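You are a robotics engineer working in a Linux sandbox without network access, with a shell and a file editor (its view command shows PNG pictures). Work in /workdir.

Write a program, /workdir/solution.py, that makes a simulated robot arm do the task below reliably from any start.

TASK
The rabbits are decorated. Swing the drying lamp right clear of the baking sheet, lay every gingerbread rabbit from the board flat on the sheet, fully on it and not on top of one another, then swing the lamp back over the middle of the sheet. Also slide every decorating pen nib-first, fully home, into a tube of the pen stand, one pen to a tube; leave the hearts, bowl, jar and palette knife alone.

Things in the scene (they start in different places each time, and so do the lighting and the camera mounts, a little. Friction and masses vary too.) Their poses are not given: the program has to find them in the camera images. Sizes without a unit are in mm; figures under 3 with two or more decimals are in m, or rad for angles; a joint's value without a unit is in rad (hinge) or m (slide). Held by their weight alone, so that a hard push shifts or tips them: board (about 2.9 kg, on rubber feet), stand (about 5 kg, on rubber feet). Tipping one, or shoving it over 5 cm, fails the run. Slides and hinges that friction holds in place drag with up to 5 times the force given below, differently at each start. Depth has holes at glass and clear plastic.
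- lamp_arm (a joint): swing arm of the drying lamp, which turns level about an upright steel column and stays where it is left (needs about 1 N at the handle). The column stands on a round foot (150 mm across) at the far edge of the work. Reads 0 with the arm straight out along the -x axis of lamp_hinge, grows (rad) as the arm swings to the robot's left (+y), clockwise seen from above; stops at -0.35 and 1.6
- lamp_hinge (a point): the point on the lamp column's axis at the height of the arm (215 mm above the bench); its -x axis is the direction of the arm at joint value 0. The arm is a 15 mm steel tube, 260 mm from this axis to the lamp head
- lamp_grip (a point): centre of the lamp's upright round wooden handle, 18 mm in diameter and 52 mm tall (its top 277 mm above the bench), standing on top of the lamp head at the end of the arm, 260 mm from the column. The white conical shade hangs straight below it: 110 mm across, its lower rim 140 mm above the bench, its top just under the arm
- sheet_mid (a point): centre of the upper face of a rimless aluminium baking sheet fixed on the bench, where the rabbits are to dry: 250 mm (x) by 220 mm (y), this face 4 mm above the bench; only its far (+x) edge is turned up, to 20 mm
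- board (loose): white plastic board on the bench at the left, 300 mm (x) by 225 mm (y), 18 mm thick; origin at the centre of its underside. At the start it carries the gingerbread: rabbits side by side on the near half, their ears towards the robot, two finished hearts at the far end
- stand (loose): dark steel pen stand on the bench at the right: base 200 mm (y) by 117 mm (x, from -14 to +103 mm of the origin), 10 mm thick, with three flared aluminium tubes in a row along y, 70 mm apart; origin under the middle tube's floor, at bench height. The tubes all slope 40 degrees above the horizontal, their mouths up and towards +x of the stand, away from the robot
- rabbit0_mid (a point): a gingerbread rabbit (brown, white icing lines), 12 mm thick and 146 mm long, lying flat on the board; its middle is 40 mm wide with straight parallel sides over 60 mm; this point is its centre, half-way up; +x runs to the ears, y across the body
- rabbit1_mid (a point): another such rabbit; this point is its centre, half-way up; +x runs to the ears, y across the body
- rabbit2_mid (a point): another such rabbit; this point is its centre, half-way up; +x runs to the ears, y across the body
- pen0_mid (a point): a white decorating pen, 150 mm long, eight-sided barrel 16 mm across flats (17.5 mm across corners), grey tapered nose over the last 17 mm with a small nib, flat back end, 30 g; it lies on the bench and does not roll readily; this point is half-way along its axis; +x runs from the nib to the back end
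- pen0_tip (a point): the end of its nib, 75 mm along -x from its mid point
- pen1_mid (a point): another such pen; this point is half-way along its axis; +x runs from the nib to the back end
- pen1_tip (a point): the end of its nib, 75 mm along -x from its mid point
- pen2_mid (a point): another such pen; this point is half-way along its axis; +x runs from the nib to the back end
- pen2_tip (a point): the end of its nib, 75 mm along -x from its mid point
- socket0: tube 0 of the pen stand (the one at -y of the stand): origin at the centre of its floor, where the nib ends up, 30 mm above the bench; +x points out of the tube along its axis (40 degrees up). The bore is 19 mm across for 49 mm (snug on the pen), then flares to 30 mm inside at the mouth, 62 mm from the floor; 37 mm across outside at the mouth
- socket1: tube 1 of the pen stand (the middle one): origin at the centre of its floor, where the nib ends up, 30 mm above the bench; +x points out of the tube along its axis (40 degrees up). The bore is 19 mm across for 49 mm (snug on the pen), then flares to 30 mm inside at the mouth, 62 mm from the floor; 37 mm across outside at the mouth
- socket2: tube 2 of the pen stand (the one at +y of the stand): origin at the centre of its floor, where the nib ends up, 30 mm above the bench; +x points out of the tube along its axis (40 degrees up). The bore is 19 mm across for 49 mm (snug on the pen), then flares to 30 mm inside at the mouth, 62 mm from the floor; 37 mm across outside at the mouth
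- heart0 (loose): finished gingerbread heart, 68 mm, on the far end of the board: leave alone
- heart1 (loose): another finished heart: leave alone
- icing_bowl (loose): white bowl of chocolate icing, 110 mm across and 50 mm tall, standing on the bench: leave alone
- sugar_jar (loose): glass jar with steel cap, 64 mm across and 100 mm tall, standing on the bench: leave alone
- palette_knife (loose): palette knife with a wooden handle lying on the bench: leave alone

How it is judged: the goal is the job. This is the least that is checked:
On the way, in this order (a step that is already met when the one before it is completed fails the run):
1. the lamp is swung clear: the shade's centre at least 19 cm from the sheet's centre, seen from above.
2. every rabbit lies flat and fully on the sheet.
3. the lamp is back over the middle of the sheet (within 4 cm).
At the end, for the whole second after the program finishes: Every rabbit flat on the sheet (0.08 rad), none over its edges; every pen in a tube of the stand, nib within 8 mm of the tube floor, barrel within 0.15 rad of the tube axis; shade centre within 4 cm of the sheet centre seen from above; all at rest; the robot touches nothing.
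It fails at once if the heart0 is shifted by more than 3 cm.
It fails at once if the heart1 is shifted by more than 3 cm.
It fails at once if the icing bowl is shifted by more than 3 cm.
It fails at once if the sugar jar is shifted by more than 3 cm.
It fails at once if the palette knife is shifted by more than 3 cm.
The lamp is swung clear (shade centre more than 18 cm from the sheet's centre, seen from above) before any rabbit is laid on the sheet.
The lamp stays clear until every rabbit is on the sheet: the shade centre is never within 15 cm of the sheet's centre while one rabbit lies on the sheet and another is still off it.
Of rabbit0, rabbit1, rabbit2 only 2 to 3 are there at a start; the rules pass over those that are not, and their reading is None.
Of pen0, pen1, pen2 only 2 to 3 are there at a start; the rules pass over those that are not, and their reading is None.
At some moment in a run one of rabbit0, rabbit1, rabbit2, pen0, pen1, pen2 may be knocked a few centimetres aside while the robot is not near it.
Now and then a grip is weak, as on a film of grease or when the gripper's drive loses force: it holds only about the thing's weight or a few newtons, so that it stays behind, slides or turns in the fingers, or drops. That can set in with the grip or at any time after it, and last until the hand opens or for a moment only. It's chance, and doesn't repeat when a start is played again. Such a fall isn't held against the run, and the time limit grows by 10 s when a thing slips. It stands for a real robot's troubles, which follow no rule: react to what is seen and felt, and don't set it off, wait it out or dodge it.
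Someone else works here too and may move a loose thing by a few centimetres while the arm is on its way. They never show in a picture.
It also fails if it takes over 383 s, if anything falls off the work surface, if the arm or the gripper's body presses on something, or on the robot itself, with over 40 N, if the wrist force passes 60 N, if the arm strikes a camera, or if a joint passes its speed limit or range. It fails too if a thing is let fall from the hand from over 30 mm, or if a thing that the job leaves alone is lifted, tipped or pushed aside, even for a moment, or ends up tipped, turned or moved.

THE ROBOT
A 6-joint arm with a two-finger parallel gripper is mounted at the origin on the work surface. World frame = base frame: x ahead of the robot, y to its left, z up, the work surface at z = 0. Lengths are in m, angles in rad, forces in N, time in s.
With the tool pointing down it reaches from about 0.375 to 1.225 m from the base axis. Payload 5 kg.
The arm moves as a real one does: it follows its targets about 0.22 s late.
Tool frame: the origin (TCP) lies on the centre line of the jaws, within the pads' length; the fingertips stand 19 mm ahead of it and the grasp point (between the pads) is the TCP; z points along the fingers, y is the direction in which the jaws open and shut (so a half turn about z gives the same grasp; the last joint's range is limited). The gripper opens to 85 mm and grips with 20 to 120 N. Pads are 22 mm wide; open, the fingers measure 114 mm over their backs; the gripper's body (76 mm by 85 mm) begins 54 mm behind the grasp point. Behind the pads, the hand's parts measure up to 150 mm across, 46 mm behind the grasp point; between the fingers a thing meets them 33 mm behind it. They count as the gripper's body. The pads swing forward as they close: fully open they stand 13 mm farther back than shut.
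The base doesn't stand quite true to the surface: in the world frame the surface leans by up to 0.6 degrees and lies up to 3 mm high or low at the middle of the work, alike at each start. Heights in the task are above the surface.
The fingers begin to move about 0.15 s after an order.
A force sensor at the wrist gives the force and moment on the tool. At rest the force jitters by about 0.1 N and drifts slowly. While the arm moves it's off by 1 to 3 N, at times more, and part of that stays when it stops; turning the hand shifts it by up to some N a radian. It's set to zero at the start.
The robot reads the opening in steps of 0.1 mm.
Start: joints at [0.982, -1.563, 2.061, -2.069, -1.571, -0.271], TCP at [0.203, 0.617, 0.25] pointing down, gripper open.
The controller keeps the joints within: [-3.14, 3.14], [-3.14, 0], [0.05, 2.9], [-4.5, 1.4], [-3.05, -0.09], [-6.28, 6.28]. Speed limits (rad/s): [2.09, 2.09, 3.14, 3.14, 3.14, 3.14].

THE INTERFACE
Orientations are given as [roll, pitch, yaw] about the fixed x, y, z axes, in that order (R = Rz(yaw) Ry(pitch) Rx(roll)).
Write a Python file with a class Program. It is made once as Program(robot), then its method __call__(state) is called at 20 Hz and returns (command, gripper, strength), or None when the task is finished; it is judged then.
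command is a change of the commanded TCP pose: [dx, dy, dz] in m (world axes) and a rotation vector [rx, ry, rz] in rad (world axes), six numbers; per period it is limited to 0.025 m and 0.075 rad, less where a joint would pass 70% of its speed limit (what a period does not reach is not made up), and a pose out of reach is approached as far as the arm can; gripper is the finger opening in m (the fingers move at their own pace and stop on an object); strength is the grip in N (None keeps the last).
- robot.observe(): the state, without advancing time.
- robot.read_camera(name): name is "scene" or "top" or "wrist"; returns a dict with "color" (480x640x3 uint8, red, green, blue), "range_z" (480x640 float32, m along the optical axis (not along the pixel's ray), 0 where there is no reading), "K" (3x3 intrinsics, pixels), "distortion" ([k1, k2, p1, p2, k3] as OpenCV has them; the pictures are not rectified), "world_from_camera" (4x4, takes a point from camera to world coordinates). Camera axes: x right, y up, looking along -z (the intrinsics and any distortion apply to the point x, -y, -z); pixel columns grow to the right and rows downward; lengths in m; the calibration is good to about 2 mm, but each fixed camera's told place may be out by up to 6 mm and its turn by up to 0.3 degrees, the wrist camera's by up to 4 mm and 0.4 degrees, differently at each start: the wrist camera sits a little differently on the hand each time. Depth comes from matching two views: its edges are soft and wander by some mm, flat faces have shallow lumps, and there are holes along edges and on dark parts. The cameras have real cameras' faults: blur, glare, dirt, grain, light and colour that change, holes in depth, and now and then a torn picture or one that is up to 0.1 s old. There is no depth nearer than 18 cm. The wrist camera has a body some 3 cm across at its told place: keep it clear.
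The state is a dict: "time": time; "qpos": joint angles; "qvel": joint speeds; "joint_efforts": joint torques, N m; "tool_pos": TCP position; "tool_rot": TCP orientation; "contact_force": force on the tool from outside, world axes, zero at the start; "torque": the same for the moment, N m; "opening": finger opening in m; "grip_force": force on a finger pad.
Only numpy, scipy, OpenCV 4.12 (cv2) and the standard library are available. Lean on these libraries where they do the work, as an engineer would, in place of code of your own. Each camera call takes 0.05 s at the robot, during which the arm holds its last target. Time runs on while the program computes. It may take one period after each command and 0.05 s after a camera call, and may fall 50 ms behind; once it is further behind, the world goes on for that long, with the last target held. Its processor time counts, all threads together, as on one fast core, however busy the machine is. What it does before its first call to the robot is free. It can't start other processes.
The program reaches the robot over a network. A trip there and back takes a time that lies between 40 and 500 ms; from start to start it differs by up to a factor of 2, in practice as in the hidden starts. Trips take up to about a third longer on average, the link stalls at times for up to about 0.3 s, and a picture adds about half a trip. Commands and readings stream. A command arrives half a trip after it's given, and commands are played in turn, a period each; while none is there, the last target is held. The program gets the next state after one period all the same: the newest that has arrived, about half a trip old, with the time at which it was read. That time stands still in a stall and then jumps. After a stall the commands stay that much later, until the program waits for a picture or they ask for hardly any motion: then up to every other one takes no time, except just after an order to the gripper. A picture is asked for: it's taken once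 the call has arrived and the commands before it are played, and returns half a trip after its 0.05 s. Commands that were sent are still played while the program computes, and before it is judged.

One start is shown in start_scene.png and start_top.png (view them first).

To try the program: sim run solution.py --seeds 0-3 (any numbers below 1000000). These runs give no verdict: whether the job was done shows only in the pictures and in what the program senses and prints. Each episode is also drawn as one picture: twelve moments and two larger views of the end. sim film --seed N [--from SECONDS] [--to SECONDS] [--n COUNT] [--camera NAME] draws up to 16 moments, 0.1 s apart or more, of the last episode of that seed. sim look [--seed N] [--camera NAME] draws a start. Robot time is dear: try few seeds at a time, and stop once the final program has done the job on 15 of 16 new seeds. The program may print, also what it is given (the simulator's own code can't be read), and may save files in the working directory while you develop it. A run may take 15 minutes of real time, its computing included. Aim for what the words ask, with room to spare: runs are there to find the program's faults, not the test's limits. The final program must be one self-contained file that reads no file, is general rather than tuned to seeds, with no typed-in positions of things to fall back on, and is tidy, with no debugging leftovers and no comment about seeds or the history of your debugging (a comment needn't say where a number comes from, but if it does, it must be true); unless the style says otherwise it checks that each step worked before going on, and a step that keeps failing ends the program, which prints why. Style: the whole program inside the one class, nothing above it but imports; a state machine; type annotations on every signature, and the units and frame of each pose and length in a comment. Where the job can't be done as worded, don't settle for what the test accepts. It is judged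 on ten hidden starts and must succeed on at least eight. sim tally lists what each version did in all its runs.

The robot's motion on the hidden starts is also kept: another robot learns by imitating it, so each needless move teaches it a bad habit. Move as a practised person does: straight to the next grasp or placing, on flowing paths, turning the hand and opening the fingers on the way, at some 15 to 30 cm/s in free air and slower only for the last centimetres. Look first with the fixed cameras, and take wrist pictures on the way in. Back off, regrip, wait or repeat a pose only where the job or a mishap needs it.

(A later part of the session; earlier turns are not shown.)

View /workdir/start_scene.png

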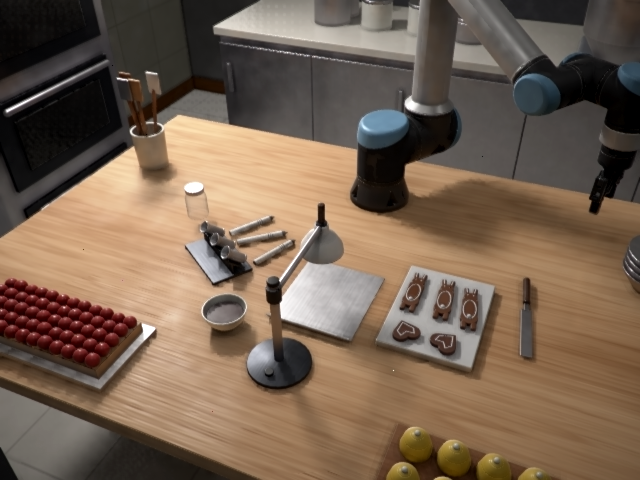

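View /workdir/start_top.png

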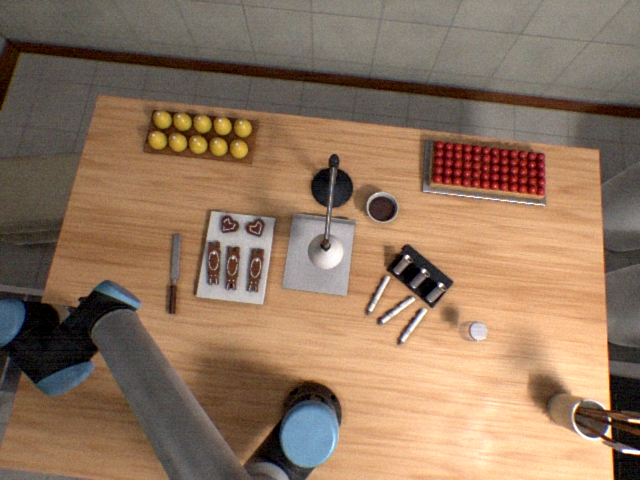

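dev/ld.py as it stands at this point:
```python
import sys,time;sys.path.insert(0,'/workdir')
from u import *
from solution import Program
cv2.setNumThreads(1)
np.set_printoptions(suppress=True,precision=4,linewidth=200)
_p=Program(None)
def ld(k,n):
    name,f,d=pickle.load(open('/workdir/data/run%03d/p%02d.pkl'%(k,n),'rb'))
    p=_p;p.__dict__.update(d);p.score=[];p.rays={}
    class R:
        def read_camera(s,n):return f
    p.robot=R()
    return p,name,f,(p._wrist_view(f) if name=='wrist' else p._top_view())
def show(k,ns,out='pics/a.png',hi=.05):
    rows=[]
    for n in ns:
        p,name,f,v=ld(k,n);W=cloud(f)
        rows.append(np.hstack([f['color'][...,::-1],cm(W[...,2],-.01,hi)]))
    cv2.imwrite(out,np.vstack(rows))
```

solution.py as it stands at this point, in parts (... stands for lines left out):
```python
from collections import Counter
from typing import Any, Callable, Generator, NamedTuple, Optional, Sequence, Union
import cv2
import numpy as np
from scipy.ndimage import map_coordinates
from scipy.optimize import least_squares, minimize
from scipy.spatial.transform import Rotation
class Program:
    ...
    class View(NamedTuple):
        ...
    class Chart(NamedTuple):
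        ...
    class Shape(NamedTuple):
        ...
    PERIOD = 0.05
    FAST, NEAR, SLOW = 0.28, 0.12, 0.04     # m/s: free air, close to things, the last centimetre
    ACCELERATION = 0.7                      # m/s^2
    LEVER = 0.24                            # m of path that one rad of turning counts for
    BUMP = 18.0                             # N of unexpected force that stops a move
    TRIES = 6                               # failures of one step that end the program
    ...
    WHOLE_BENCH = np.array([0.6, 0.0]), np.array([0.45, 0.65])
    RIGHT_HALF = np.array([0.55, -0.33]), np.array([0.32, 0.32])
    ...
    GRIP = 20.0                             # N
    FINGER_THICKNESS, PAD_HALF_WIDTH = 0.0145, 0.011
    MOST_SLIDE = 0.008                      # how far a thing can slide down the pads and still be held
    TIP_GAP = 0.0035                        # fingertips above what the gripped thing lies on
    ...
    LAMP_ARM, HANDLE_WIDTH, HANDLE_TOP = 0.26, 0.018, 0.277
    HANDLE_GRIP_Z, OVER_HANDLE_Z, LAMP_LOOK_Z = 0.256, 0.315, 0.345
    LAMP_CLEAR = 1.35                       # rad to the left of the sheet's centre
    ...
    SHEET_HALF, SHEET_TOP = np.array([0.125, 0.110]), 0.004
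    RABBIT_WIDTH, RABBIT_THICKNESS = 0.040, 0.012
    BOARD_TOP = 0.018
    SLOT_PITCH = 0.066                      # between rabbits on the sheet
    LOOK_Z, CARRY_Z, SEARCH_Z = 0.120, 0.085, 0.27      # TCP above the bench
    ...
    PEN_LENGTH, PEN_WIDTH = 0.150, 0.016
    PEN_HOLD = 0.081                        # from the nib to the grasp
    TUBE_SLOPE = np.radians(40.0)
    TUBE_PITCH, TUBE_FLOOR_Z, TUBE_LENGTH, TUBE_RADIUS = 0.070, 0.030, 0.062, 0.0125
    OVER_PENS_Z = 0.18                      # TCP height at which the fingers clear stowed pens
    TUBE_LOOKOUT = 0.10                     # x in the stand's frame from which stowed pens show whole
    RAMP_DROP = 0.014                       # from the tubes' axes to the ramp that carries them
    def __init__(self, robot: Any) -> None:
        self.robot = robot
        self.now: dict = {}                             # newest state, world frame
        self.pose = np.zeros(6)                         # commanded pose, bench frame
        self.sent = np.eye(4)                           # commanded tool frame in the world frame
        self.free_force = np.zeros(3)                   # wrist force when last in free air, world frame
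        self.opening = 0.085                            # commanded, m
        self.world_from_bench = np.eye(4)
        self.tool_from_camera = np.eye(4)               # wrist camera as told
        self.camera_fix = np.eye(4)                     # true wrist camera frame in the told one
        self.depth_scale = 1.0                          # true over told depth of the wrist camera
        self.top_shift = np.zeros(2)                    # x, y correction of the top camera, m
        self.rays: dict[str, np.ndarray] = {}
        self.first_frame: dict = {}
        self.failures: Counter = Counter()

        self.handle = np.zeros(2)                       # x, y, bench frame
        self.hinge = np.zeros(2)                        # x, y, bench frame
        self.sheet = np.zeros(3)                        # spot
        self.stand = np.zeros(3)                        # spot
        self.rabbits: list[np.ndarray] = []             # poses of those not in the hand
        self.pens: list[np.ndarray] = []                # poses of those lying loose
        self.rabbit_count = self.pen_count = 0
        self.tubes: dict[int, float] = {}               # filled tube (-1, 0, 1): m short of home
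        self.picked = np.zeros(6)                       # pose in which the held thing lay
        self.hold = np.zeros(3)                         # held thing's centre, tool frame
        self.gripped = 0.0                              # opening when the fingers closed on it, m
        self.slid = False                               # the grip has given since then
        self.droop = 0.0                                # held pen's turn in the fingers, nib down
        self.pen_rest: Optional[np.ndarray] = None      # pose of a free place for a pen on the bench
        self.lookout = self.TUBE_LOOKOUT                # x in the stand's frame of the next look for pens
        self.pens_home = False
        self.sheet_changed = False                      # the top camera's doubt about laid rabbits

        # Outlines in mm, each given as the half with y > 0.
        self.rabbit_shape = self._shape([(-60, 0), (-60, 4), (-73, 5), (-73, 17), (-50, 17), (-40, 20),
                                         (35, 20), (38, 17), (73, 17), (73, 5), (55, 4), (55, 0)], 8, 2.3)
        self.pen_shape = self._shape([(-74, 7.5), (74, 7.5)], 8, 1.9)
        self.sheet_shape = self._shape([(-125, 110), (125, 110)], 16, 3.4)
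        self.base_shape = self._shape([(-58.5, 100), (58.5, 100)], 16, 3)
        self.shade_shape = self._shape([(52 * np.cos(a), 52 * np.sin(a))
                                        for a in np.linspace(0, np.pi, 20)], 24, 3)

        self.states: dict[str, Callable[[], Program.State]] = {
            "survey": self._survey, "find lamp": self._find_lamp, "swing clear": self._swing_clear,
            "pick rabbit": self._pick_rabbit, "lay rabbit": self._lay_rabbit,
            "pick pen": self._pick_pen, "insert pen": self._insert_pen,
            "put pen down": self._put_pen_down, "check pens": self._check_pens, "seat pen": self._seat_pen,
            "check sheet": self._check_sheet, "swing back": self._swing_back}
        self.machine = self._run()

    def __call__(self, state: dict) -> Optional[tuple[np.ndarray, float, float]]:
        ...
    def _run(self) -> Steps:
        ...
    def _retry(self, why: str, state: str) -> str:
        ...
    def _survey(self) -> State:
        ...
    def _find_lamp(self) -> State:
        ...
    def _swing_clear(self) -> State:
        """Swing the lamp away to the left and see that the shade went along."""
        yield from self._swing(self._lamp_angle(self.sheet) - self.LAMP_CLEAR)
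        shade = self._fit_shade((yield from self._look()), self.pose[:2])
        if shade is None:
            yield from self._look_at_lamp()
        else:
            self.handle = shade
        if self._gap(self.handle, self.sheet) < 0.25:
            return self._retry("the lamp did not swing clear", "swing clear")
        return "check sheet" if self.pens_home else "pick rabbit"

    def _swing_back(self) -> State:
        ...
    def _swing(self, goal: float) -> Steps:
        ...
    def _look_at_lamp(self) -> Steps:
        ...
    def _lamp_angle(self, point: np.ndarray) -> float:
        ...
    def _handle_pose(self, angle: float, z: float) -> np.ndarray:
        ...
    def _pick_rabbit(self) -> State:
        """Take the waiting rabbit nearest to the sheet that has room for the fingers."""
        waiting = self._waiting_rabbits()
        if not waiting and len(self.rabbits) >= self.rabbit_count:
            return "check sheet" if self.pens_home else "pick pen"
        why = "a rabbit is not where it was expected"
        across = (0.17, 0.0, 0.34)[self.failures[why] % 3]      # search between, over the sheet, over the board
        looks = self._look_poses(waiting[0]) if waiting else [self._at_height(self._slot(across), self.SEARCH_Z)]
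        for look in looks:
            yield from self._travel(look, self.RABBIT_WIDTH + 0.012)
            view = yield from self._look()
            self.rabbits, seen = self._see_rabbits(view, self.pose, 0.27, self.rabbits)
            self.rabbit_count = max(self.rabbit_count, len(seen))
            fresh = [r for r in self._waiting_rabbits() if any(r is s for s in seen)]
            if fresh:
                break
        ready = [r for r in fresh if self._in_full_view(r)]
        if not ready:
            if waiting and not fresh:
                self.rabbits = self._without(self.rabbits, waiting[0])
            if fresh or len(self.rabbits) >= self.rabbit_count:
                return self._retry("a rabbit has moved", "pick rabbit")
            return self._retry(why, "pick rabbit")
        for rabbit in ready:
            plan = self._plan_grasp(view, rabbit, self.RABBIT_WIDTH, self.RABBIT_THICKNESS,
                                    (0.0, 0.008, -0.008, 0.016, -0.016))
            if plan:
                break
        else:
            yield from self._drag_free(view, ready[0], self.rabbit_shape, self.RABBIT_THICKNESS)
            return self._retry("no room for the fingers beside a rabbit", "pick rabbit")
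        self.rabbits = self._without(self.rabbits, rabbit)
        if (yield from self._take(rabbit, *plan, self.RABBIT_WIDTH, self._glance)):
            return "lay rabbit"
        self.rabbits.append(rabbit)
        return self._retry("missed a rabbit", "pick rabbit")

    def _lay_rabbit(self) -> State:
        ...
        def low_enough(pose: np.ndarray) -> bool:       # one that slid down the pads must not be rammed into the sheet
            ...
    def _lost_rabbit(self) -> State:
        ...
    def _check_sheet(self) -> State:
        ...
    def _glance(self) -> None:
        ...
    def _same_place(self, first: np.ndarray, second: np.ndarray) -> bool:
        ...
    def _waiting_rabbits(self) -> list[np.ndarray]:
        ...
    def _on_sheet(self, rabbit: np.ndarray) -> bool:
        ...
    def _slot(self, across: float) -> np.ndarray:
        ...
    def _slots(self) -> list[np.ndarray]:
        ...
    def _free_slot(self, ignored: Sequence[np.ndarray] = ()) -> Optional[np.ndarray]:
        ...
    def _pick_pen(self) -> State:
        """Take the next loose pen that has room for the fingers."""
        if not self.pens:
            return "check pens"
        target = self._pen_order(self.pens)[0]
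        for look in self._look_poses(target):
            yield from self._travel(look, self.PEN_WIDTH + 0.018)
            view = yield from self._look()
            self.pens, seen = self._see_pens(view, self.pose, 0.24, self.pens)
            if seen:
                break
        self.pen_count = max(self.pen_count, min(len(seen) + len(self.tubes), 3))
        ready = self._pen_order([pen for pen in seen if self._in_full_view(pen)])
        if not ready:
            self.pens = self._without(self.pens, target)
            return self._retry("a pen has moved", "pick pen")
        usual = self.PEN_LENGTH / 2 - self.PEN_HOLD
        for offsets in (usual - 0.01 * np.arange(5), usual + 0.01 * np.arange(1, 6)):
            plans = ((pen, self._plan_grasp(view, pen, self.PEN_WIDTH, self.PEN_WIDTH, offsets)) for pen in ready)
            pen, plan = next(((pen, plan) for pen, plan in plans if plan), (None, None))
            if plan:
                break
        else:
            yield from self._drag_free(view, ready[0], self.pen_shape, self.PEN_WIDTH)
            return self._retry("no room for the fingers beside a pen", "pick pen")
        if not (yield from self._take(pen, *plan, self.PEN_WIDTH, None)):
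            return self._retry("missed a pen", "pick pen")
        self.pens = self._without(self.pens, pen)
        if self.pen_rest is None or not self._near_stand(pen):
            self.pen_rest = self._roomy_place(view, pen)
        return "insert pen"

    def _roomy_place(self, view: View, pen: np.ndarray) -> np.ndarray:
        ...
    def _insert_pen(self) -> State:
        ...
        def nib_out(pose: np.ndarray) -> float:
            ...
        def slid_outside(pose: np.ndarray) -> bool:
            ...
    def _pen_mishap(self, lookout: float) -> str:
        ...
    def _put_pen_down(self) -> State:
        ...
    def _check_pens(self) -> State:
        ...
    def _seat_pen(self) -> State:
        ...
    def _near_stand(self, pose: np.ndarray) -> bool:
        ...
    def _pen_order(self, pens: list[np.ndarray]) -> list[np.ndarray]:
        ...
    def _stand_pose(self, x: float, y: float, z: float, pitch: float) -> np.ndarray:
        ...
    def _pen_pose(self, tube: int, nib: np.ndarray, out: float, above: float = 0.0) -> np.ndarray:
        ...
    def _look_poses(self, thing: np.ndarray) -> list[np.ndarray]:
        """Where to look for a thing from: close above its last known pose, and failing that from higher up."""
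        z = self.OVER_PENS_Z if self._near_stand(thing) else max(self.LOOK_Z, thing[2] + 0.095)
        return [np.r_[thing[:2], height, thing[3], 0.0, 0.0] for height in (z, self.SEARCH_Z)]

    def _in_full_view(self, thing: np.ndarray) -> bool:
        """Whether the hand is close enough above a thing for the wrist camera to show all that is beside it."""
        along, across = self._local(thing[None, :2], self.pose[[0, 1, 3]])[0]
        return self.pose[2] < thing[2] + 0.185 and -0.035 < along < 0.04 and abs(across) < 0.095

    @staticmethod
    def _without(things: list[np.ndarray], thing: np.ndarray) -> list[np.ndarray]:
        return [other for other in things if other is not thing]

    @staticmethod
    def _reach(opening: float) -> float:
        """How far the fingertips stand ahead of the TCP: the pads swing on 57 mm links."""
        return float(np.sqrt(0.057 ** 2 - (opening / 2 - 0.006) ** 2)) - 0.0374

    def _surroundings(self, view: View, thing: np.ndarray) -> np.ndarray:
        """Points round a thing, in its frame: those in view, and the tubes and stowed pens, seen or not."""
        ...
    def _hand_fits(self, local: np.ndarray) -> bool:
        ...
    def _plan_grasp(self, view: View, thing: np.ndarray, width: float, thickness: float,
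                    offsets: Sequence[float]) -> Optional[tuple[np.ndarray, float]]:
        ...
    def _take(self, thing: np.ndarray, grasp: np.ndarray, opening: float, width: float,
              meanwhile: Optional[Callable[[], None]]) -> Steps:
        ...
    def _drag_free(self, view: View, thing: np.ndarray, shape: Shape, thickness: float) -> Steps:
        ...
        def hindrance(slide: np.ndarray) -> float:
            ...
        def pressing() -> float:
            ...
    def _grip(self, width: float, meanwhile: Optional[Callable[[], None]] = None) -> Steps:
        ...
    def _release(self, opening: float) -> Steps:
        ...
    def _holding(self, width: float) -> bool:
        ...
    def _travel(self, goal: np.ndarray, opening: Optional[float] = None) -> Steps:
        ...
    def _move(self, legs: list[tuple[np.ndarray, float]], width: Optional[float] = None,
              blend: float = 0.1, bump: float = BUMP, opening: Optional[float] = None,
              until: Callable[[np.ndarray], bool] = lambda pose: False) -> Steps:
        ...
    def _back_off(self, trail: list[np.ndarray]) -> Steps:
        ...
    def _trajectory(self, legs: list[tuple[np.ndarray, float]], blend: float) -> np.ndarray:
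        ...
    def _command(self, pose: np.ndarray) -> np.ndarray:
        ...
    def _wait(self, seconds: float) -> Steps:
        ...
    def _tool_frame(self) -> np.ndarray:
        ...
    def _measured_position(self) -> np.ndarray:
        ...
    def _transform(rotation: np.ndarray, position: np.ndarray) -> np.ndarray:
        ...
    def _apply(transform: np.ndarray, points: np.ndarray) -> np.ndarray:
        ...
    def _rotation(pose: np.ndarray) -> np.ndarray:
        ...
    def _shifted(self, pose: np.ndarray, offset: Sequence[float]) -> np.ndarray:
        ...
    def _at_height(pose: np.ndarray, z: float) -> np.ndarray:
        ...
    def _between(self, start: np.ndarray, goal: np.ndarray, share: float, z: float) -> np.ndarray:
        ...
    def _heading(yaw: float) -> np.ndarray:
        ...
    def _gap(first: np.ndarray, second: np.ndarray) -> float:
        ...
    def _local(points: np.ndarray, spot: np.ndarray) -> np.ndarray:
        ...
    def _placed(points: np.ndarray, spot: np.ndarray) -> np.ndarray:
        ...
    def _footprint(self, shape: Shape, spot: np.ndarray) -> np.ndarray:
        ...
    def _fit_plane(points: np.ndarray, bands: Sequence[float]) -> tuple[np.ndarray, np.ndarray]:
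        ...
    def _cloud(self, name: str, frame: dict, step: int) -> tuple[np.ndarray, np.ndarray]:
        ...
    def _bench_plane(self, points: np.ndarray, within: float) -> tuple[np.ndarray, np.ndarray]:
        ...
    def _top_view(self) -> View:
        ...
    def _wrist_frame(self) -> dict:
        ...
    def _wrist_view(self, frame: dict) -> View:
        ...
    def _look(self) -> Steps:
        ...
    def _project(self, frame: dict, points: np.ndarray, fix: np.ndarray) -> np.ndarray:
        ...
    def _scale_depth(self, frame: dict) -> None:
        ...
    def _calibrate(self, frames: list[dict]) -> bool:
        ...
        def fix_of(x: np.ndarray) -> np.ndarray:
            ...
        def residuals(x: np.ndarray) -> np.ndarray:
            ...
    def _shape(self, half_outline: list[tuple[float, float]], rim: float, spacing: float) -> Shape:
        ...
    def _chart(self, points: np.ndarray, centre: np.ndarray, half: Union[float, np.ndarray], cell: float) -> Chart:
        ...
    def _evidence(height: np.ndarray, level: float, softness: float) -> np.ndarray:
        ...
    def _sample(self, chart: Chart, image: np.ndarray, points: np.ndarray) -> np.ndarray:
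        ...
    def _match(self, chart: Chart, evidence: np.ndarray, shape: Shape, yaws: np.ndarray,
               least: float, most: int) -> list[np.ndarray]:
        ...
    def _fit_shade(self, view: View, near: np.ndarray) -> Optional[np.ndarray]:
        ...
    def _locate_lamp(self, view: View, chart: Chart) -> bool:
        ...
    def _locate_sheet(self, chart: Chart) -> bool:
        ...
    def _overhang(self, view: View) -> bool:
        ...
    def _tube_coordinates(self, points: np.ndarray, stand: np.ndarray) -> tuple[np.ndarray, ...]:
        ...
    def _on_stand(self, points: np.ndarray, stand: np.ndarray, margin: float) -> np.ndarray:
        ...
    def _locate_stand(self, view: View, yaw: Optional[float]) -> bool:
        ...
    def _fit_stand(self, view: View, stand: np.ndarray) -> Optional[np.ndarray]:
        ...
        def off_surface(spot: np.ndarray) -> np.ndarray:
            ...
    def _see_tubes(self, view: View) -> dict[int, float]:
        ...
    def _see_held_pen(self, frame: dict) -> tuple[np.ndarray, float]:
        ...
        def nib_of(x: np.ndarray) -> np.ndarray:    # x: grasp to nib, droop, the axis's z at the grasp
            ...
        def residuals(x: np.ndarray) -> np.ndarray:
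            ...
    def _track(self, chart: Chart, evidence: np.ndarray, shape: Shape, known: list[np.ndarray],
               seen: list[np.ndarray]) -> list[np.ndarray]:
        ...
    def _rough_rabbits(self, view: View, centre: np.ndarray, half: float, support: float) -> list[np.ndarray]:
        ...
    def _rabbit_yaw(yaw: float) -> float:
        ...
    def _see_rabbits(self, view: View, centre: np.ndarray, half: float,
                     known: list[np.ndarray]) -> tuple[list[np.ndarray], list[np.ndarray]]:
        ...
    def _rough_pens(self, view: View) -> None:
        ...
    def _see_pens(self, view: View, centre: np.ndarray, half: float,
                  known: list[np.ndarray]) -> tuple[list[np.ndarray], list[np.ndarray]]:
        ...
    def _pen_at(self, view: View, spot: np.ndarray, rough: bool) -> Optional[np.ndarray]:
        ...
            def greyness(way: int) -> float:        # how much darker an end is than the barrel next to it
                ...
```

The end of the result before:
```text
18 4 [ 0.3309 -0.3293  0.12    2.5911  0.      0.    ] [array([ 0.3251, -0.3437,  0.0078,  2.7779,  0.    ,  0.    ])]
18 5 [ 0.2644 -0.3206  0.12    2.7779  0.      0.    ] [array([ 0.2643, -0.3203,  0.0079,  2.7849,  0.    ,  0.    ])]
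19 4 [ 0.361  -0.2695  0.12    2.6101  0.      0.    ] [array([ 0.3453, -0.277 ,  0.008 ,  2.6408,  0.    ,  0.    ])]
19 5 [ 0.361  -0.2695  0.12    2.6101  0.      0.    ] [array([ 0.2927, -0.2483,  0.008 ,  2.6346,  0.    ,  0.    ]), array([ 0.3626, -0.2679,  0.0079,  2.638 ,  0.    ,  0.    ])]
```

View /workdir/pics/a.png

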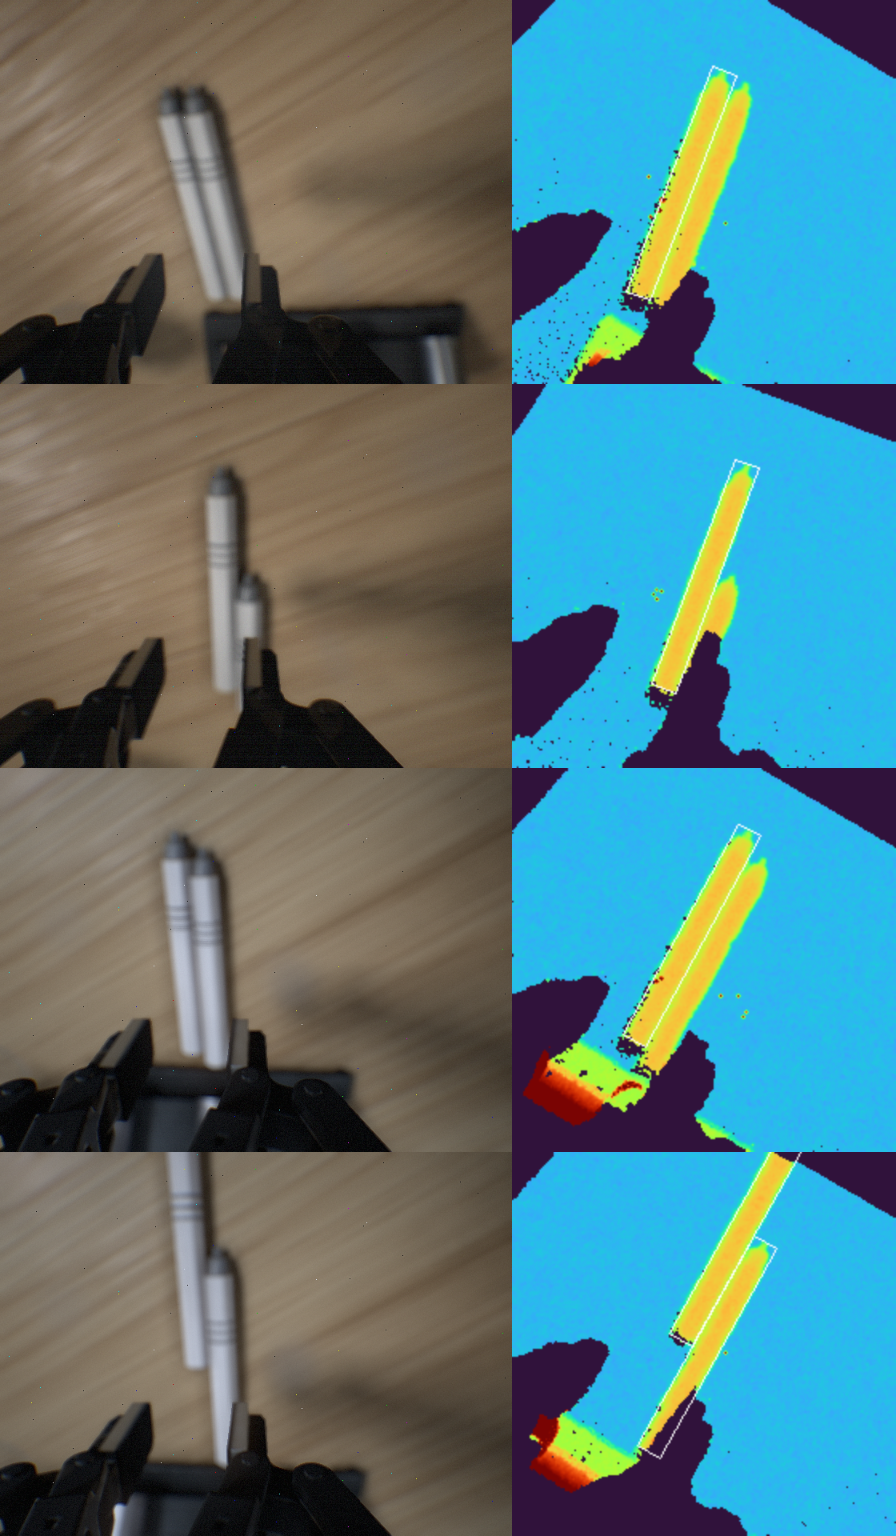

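```bash
cd /workdir && python3 - <<'E'
s=open('solution.py').read()
def rep(a,b):
    global s
    assert s.count(a)==1,a
    s=s.replace(a,b)
rep('''        self.picked = np.zeros(6) ''','''        self.aim: Optional[np.ndarray] = None           # pose of a grasp that needs a better look first
        self.picked = np.zeros(6) ''')
rep('''        self.rabbits = self._without(self.rabbits, rabbit)
        if (yield''','''        if self._hidden(plan[0]):
            self.aim = plan[0]
            return self._retry("the fingers hide what lies beside a rabbit", "pick rabbit")
        self.rabbits = self._without(self.rabbits, rabbit)
        if (yield''')
rep('''        if not (yield from self._take(pen,''','''        if self._hidden(plan[0]):
            self.aim = plan[0]
            return self._retry("the fingers hide what lies beside a pen", "pick pen")
        if not (yield from self._take(pen,''')
rep('''        """Where to look for a thing from: close above its last known pose, and failing that from higher up."""
''','''        """Where to look for a thing from: close above its last known pose, and failing that from higher up.

        A grasp that needs a better look is attended to first.
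        """
        if self.aim is not None:
            thing, self.aim = self._shifted(self.aim, [0.01, 0.0, 0.0]), None
''')
rep('''    @staticmethod
    def _without(''','''    def _hidden(self, grasp: np.ndarray) -> bool:
        """Whether, from where the hand is, the fingers hide from the camera the places where they would come down."""
        reach = self._reach(self.opening)
        places = [self._shifted(grasp, [-self.PAD_HALF_WIDTH / 2, side * self.opening / 2, reach])[:3]
                  for side in (-1, 1)]
        sight = (places - self.pose[:3]) @ self._rotation(self.pose) - self.tool_from_camera[:3, 3]
        tips = [self.PAD_HALF_WIDTH, 0.0, reach] - self.tool_from_camera[:3, 3]
        return bool(np.any(sight[:, 0] / sight[:, 2] < tips[0] / tips[2]))

    @staticmethod
    def _without(''')
open('solution.py','w').write(s)
E
cat > dev/t8.py <<'E'
import sys,glob;sys.path.insert(0,'dev')
from ld import *
import solution
P=solution.Program
om=P._match
def run(p,v,least):
    P._match=lambda s,c,e,sh,y,l,m: om(s,c,e,sh,y,least,m)
    r=p._see_pens(v,p.pose,0.24,p.pens)[1];P._match=om
    return r
for k in range(3,20):
  for n in range(60):
    try:p,name,f,v=ld(k,n)
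    except FileNotFoundError: break
    except Exception as e: continue
    if name!='wrist' or p.cur not in('pick pen','pick rabbit','check pens'):continue
    p.aim=None
    out=''
    if p.cur!='pick rabbit':
        out=str([len(run(p,v,l)) for l in(.5,.45,.4,.35,.3)])+' known %d'%len(p.pens)
    if p.cur=='check pens': print(k,n,p.cur,out);continue
    if p.cur=='pick pen':
        seen=[s for s in p._pen_order(run(p,v,.5)) if p._in_full_view(s)]
        pl=[p._plan_grasp(v,s,.016,.016,-.006-.01*np.arange(5)) for s in seen]
    else:
        seen=sorted([s for s in p._see_rabbits(v,p.pose,.27,[])[1] if p._in_full_view(s) and not p._on_sheet(s)],key=lambda r:p._gap(r,p.sheet))
        pl=[p._plan_grasp(v,s,.04,.012,(0,.008,-.008,.016,-.016)) for s in seen]
    pl=[q for q in pl if q][:1]
    print(k,n,p.cur,out,[(p._hidden(q[0]),p._local(q[0][None,:2],p.pose[[0,1,3]])[0].round(3)) for q in pl])
print(p.tool_from_camera)
E
python3 dev/t8.py
```

```text
3 4 pick rabbit  [(False, array([0.002, 0.001]))]
3 5 pick rabbit  [(False, array([-0.002,  0.001]))]
3 7 pick rabbit  [(False, array([0.001, 0.001]))]
3 9 pick pen [2, 2, 2, 2, 3] known 3 [(False, array([0.   , 0.003]))]
3 11 pick pen [2, 2, 2, 2, 2] known 2 [(False, array([-0.008, -0.001]))]
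5 4 pick rabbit  [(False, array([-0.003,  0.004]))]
5 5 pick rabbit  [(False, array([-0.   ,  0.001]))]
5 6 pick rabbit  [(False, array([0.001, 0.001]))]
5 8 pick rabbit  [(False, array([-0.002,  0.002]))]
5 10 pick pen [2, 2, 3, 3, 3] known 3 [(False, array([-0.013,  0.067]))]
5 11 pick pen [0, 0, 0, 0, 0] known 4 []
5 12 pick pen [0, 0, 0, 0, 1] known 4 []
5 13 pick pen [0, 0, 0, 0, 0] known 4 []
5 14 pick pen [0, 0, 0, 0, 0] known 4 []
5 15 pick pen [0, 0, 0, 0, 1] known 4 []
6 4 pick rabbit  [(False, array([-0.004,  0.001]))]
6 5 pick rabbit  [(False, array([0.   , 0.001]))]
6 7 pick pen [2, 2, 3, 3, 3] known 3 [(False, array([-0.004, -0.005]))]
6 9 pick pen [1, 1, 2, 2, 2] known 2 [(False, array([-0.005, -0.   ]))]
6 11 pick pen [1, 1, 1, 1, 2] known 1 [(False, array([-0.008, -0.004]))]
6 13 check pens [0, 0, 0, 0, 0] known 0
7 4 pick rabbit  [(False, array([-0.001,  0.001]))]
7 5 pick rabbit  [(False, array([-0., -0.]))]
7 7 pick pen [1, 1, 2, 2, 2] known 2 [(False, array([ 0.   , -0.002]))]
7 9 pick pen [1, 1, 1, 1, 1] known 1 [(False, array([-0.002, -0.001]))]
7 11 check pens [0, 0, 0, 0, 0] known 0
8 4 pick rabbit  [(False, array([-0.004,  0.004]))]
8 5 pick rabbit  [(False, array([-0.001, -0.   ]))]
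8 6 pick rabbit  [(False, array([0.   , 0.001]))]
8 8 pick rabbit  [(False, array([-0.002,  0.002]))]
8 10 pick pen [2, 3, 3, 3, 3] known 3 [(False, array([-0.004, -0.   ]))]
8 12 pick pen [2, 2, 2, 2, 2] known 2 []
8 14 pick pen [1, 1, 1, 1, 1] known 1 [(False, array([-0.014, -0.001]))]
8 16 check pens [0, 0, 0, 0, 0] known 0
9 4 pick rabbit  [(False, array([-0.002,  0.001]))]
9 5 pick rabbit  [(False, array([-0.   ,  0.001]))]
9 7 pick rabbit  [(False, array([0.002, 0.001]))]
9 9 pick pen [2, 2, 2, 2, 2] known 3 [(False, array([-0.007, -0.001]))]
9 11 pick pen [2, 2, 2, 2, 2] known 2 [(False, array([-0.008, -0.001]))]
9 13 pick pen [1, 1, 1, 1, 1] known 1 [(False, array([-0.006, -0.   ]))]
9 15 check pens [0, 0, 0, 0, 0] known 0
10 4 pick rabbit  [(False, array([-0.004,  0.   ]))]
10 5 pick rabbit  [(False, array([-0.001,  0.001]))]
10 7 pick rabbit  [(False, array([0.   , 0.001]))]
10 9 pick pen [2, 2, 2, 2, 2] known 2 [(False, array([ 0.002, -0.002]))]
10 11 pick pen [1, 1, 1, 1, 1] known 1 [(False, array([-0.006, -0.001]))]
10 13 check pens [0, 0, 0, 0, 0] known 0
11 4 pick rabbit  [(False, array([-0.001, -0.   ]))]
11 5 pick rabbit  [(False, array([0.   , 0.001]))]
11 7 pick rabbit  [(False, array([-0.   ,  0.001]))]
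11 9 pick pen [2, 2, 2, 3, 3] known 3 [(False, array([-0.001, -0.002]))]
11 11 pick pen [2, 2, 2, 2, 2] known 2 [(False, array([-0.007, -0.001]))]
11 13 pick pen [1, 1, 1, 1, 1] known 1 [(False, array([-0.007, -0.001]))]
11 15 check pens [0, 0, 0, 0, 0] known 0
12 4 pick rabbit  [(False, array([-0.002, -0.002]))]
12 5 pick rabbit  [(False, array([0.001, 0.001]))]
12 7 pick rabbit  [(False, array([-0.001,  0.002]))]
12 9 pick pen [2, 3, 3, 3, 3] known 3 [(False, array([ 0.029, -0.06 ]))]
12 11 pick pen [2, 2, 2, 2, 5] known 2 [(False, array([-0.007, -0.001]))]
12 13 pick pen [1, 1, 1, 1, 1] known 1 [(False, array([-0.007, -0.001]))]
12 15 check pens [0, 0, 0, 0, 0] known 0
13 4 pick rabbit  [(False, array([-0.006,  0.004]))]
13 5 pick rabbit  [(False, array([-0.001,  0.001]))]
13 8 pick rabbit  [(False, array([-0.   ,  0.001]))]
13 10 pick pen [2, 2, 2, 2, 2] known 3 [(False, array([-0.004,  0.002]))]
13 12 pick pen [2, 2, 2, 2, 2] known 1 [(False, array([-0.006, -0.001]))]
13 14 pick pen [1, 1, 1, 1, 1] known 1 [(False, array([-0.006, -0.001]))]
13 16 check pens [0, 0, 0, 0, 0] known 0
14 4 pick rabbit  [(False, array([-0.001, -0.002]))]
14 5 pick rabbit  [(False, array([-0.   , -0.043]))]
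14 6 pick rabbit  [(False, array([-0.002,  0.001]))]
14 8 pick rabbit  [(False, array([-0.001,  0.001]))]
14 10 pick pen [2, 2, 2, 4, 4] known 3 [(False, array([-0.011, -0.048]))]
14 12 check pens [3, 3, 3, 3, 3] known 2
14 13 pick pen [2, 3, 3, 4, 4] known 3 [(False, array([-0.003,  0.   ]))]
14 14 pick pen [2, 2, 3, 3, 4] known 3 [(False, array([-0.006,  0.001]))]
14 16 check pens [1, 1, 1, 1, 2] known 2
14 17 pick pen [1, 1, 1, 1, 3] known 3 [(False, array([-0.007,  0.001]))]
14 19 pick pen [2, 2, 2, 2, 2] known 2 [(False, array([-0.005, -0.   ]))]
14 21 pick pen [1, 1, 1, 1, 1] known 1 [(False, array([-0.007, -0.001]))]
14 23 check pens [0, 0, 0, 0, 0] known 0
15 4 pick rabbit  [(False, array([0.   , 0.001]))]
15 5 pick rabbit  [(False, array([ 0.002, -0.003]))]
15 6 pick rabbit  [(False, array([-0.003, -0.077]))]
15 8 pick rabbit  []
15 9 pick rabbit  []
15 10 pick rabbit  []
15 11 pick rabbit  []
15 12 pick rabbit  [(False, array([-0.001, -0.   ]))]
15 14 pick pen [2, 2, 4, 5, 5] known 3 [(False, array([-0.002,  0.003]))]
15 16 pick pen [2, 2, 2, 2, 2] known 3 [(False, array([-0.006,  0.001]))]
15 18 pick pen [2, 2, 2, 2, 5] known 2 [(False, array([-0.006, -0.001]))]
15 20 pick pen [1, 1, 1, 1, 1] known 1 [(False, array([-0.006, -0.001]))]
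15 22 check pens [0, 0, 0, 0, 0] known 0
15 27 pick rabbit  [(False, array([0.003, 0.001]))]
16 4 pick rabbit  [(False, array([0.002, 0.001]))]
16 5 pick rabbit  [(False, array([-0.   ,  0.001]))]
16 7 pick rabbit  [(False, array([0.001, 0.001]))]
16 9 pick pen [2, 2, 2, 2, 2] known 3 [(False, array([-0.004,  0.002]))]
16 11 pick pen [2, 2, 2, 2, 2] known 3 [(False, array([-0.006, -0.007]))]
16 15 pick pen [2, 2, 2, 2, 2] known 3 [(False, array([-0.005, -0.006]))]
16 17 pick pen [2, 2, 2, 2, 2] known 2 [(False, array([-0.007, -0.001]))]
16 19 pick pen [1, 1, 1, 1, 1] known 1 [(False, array([-0.007, -0.001]))]
16 21 check pens [0, 0, 0, 0, 0] known 0
16 22 check pens [0, 0, 0, 0, 0] known 0
17 4 pick rabbit  [(False, array([-0.002,  0.004]))]
17 5 pick rabbit  [(False, array([0.001, 0.002]))]
17 7 pick pen [2, 2, 2, 2, 5] known 2 [(False, array([-0.03,  0.  ]))]
17 9 pick pen [1, 1, 1, 1, 1] known 1 [(False, array([-0.007, -0.   ]))]
17 11 check pens [0, 0, 0, 0, 0] known 0
18 4 pick pen [1, 1, 2, 2, 2] known 2 []
18 5 pick pen [1, 1, 1, 1, 2] known 1 [(True, array([-0.046, -0.001]))]
19 4 pick pen [1, 2, 2, 2, 2] known 2 []
19 5 pick pen [2, 2, 2, 2, 2] known 2 [(False, array([-0.017, -0.003]))]
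19 7 pick pen [1, 1, 1, 1, 1] known 1 [(False, array([-0.002,  0.001]))]
19 9 check pens [0, 0, 0, 0, 0] known 0
[[ 0.0004  0.9482  0.3178  0.0813]
 [ 1.     -0.0005  0.0002  0.0227]
 [ 0.0003  0.3178 -0.9482 -0.1238]
 [ 0.      0.      0.      1.    ]]
```

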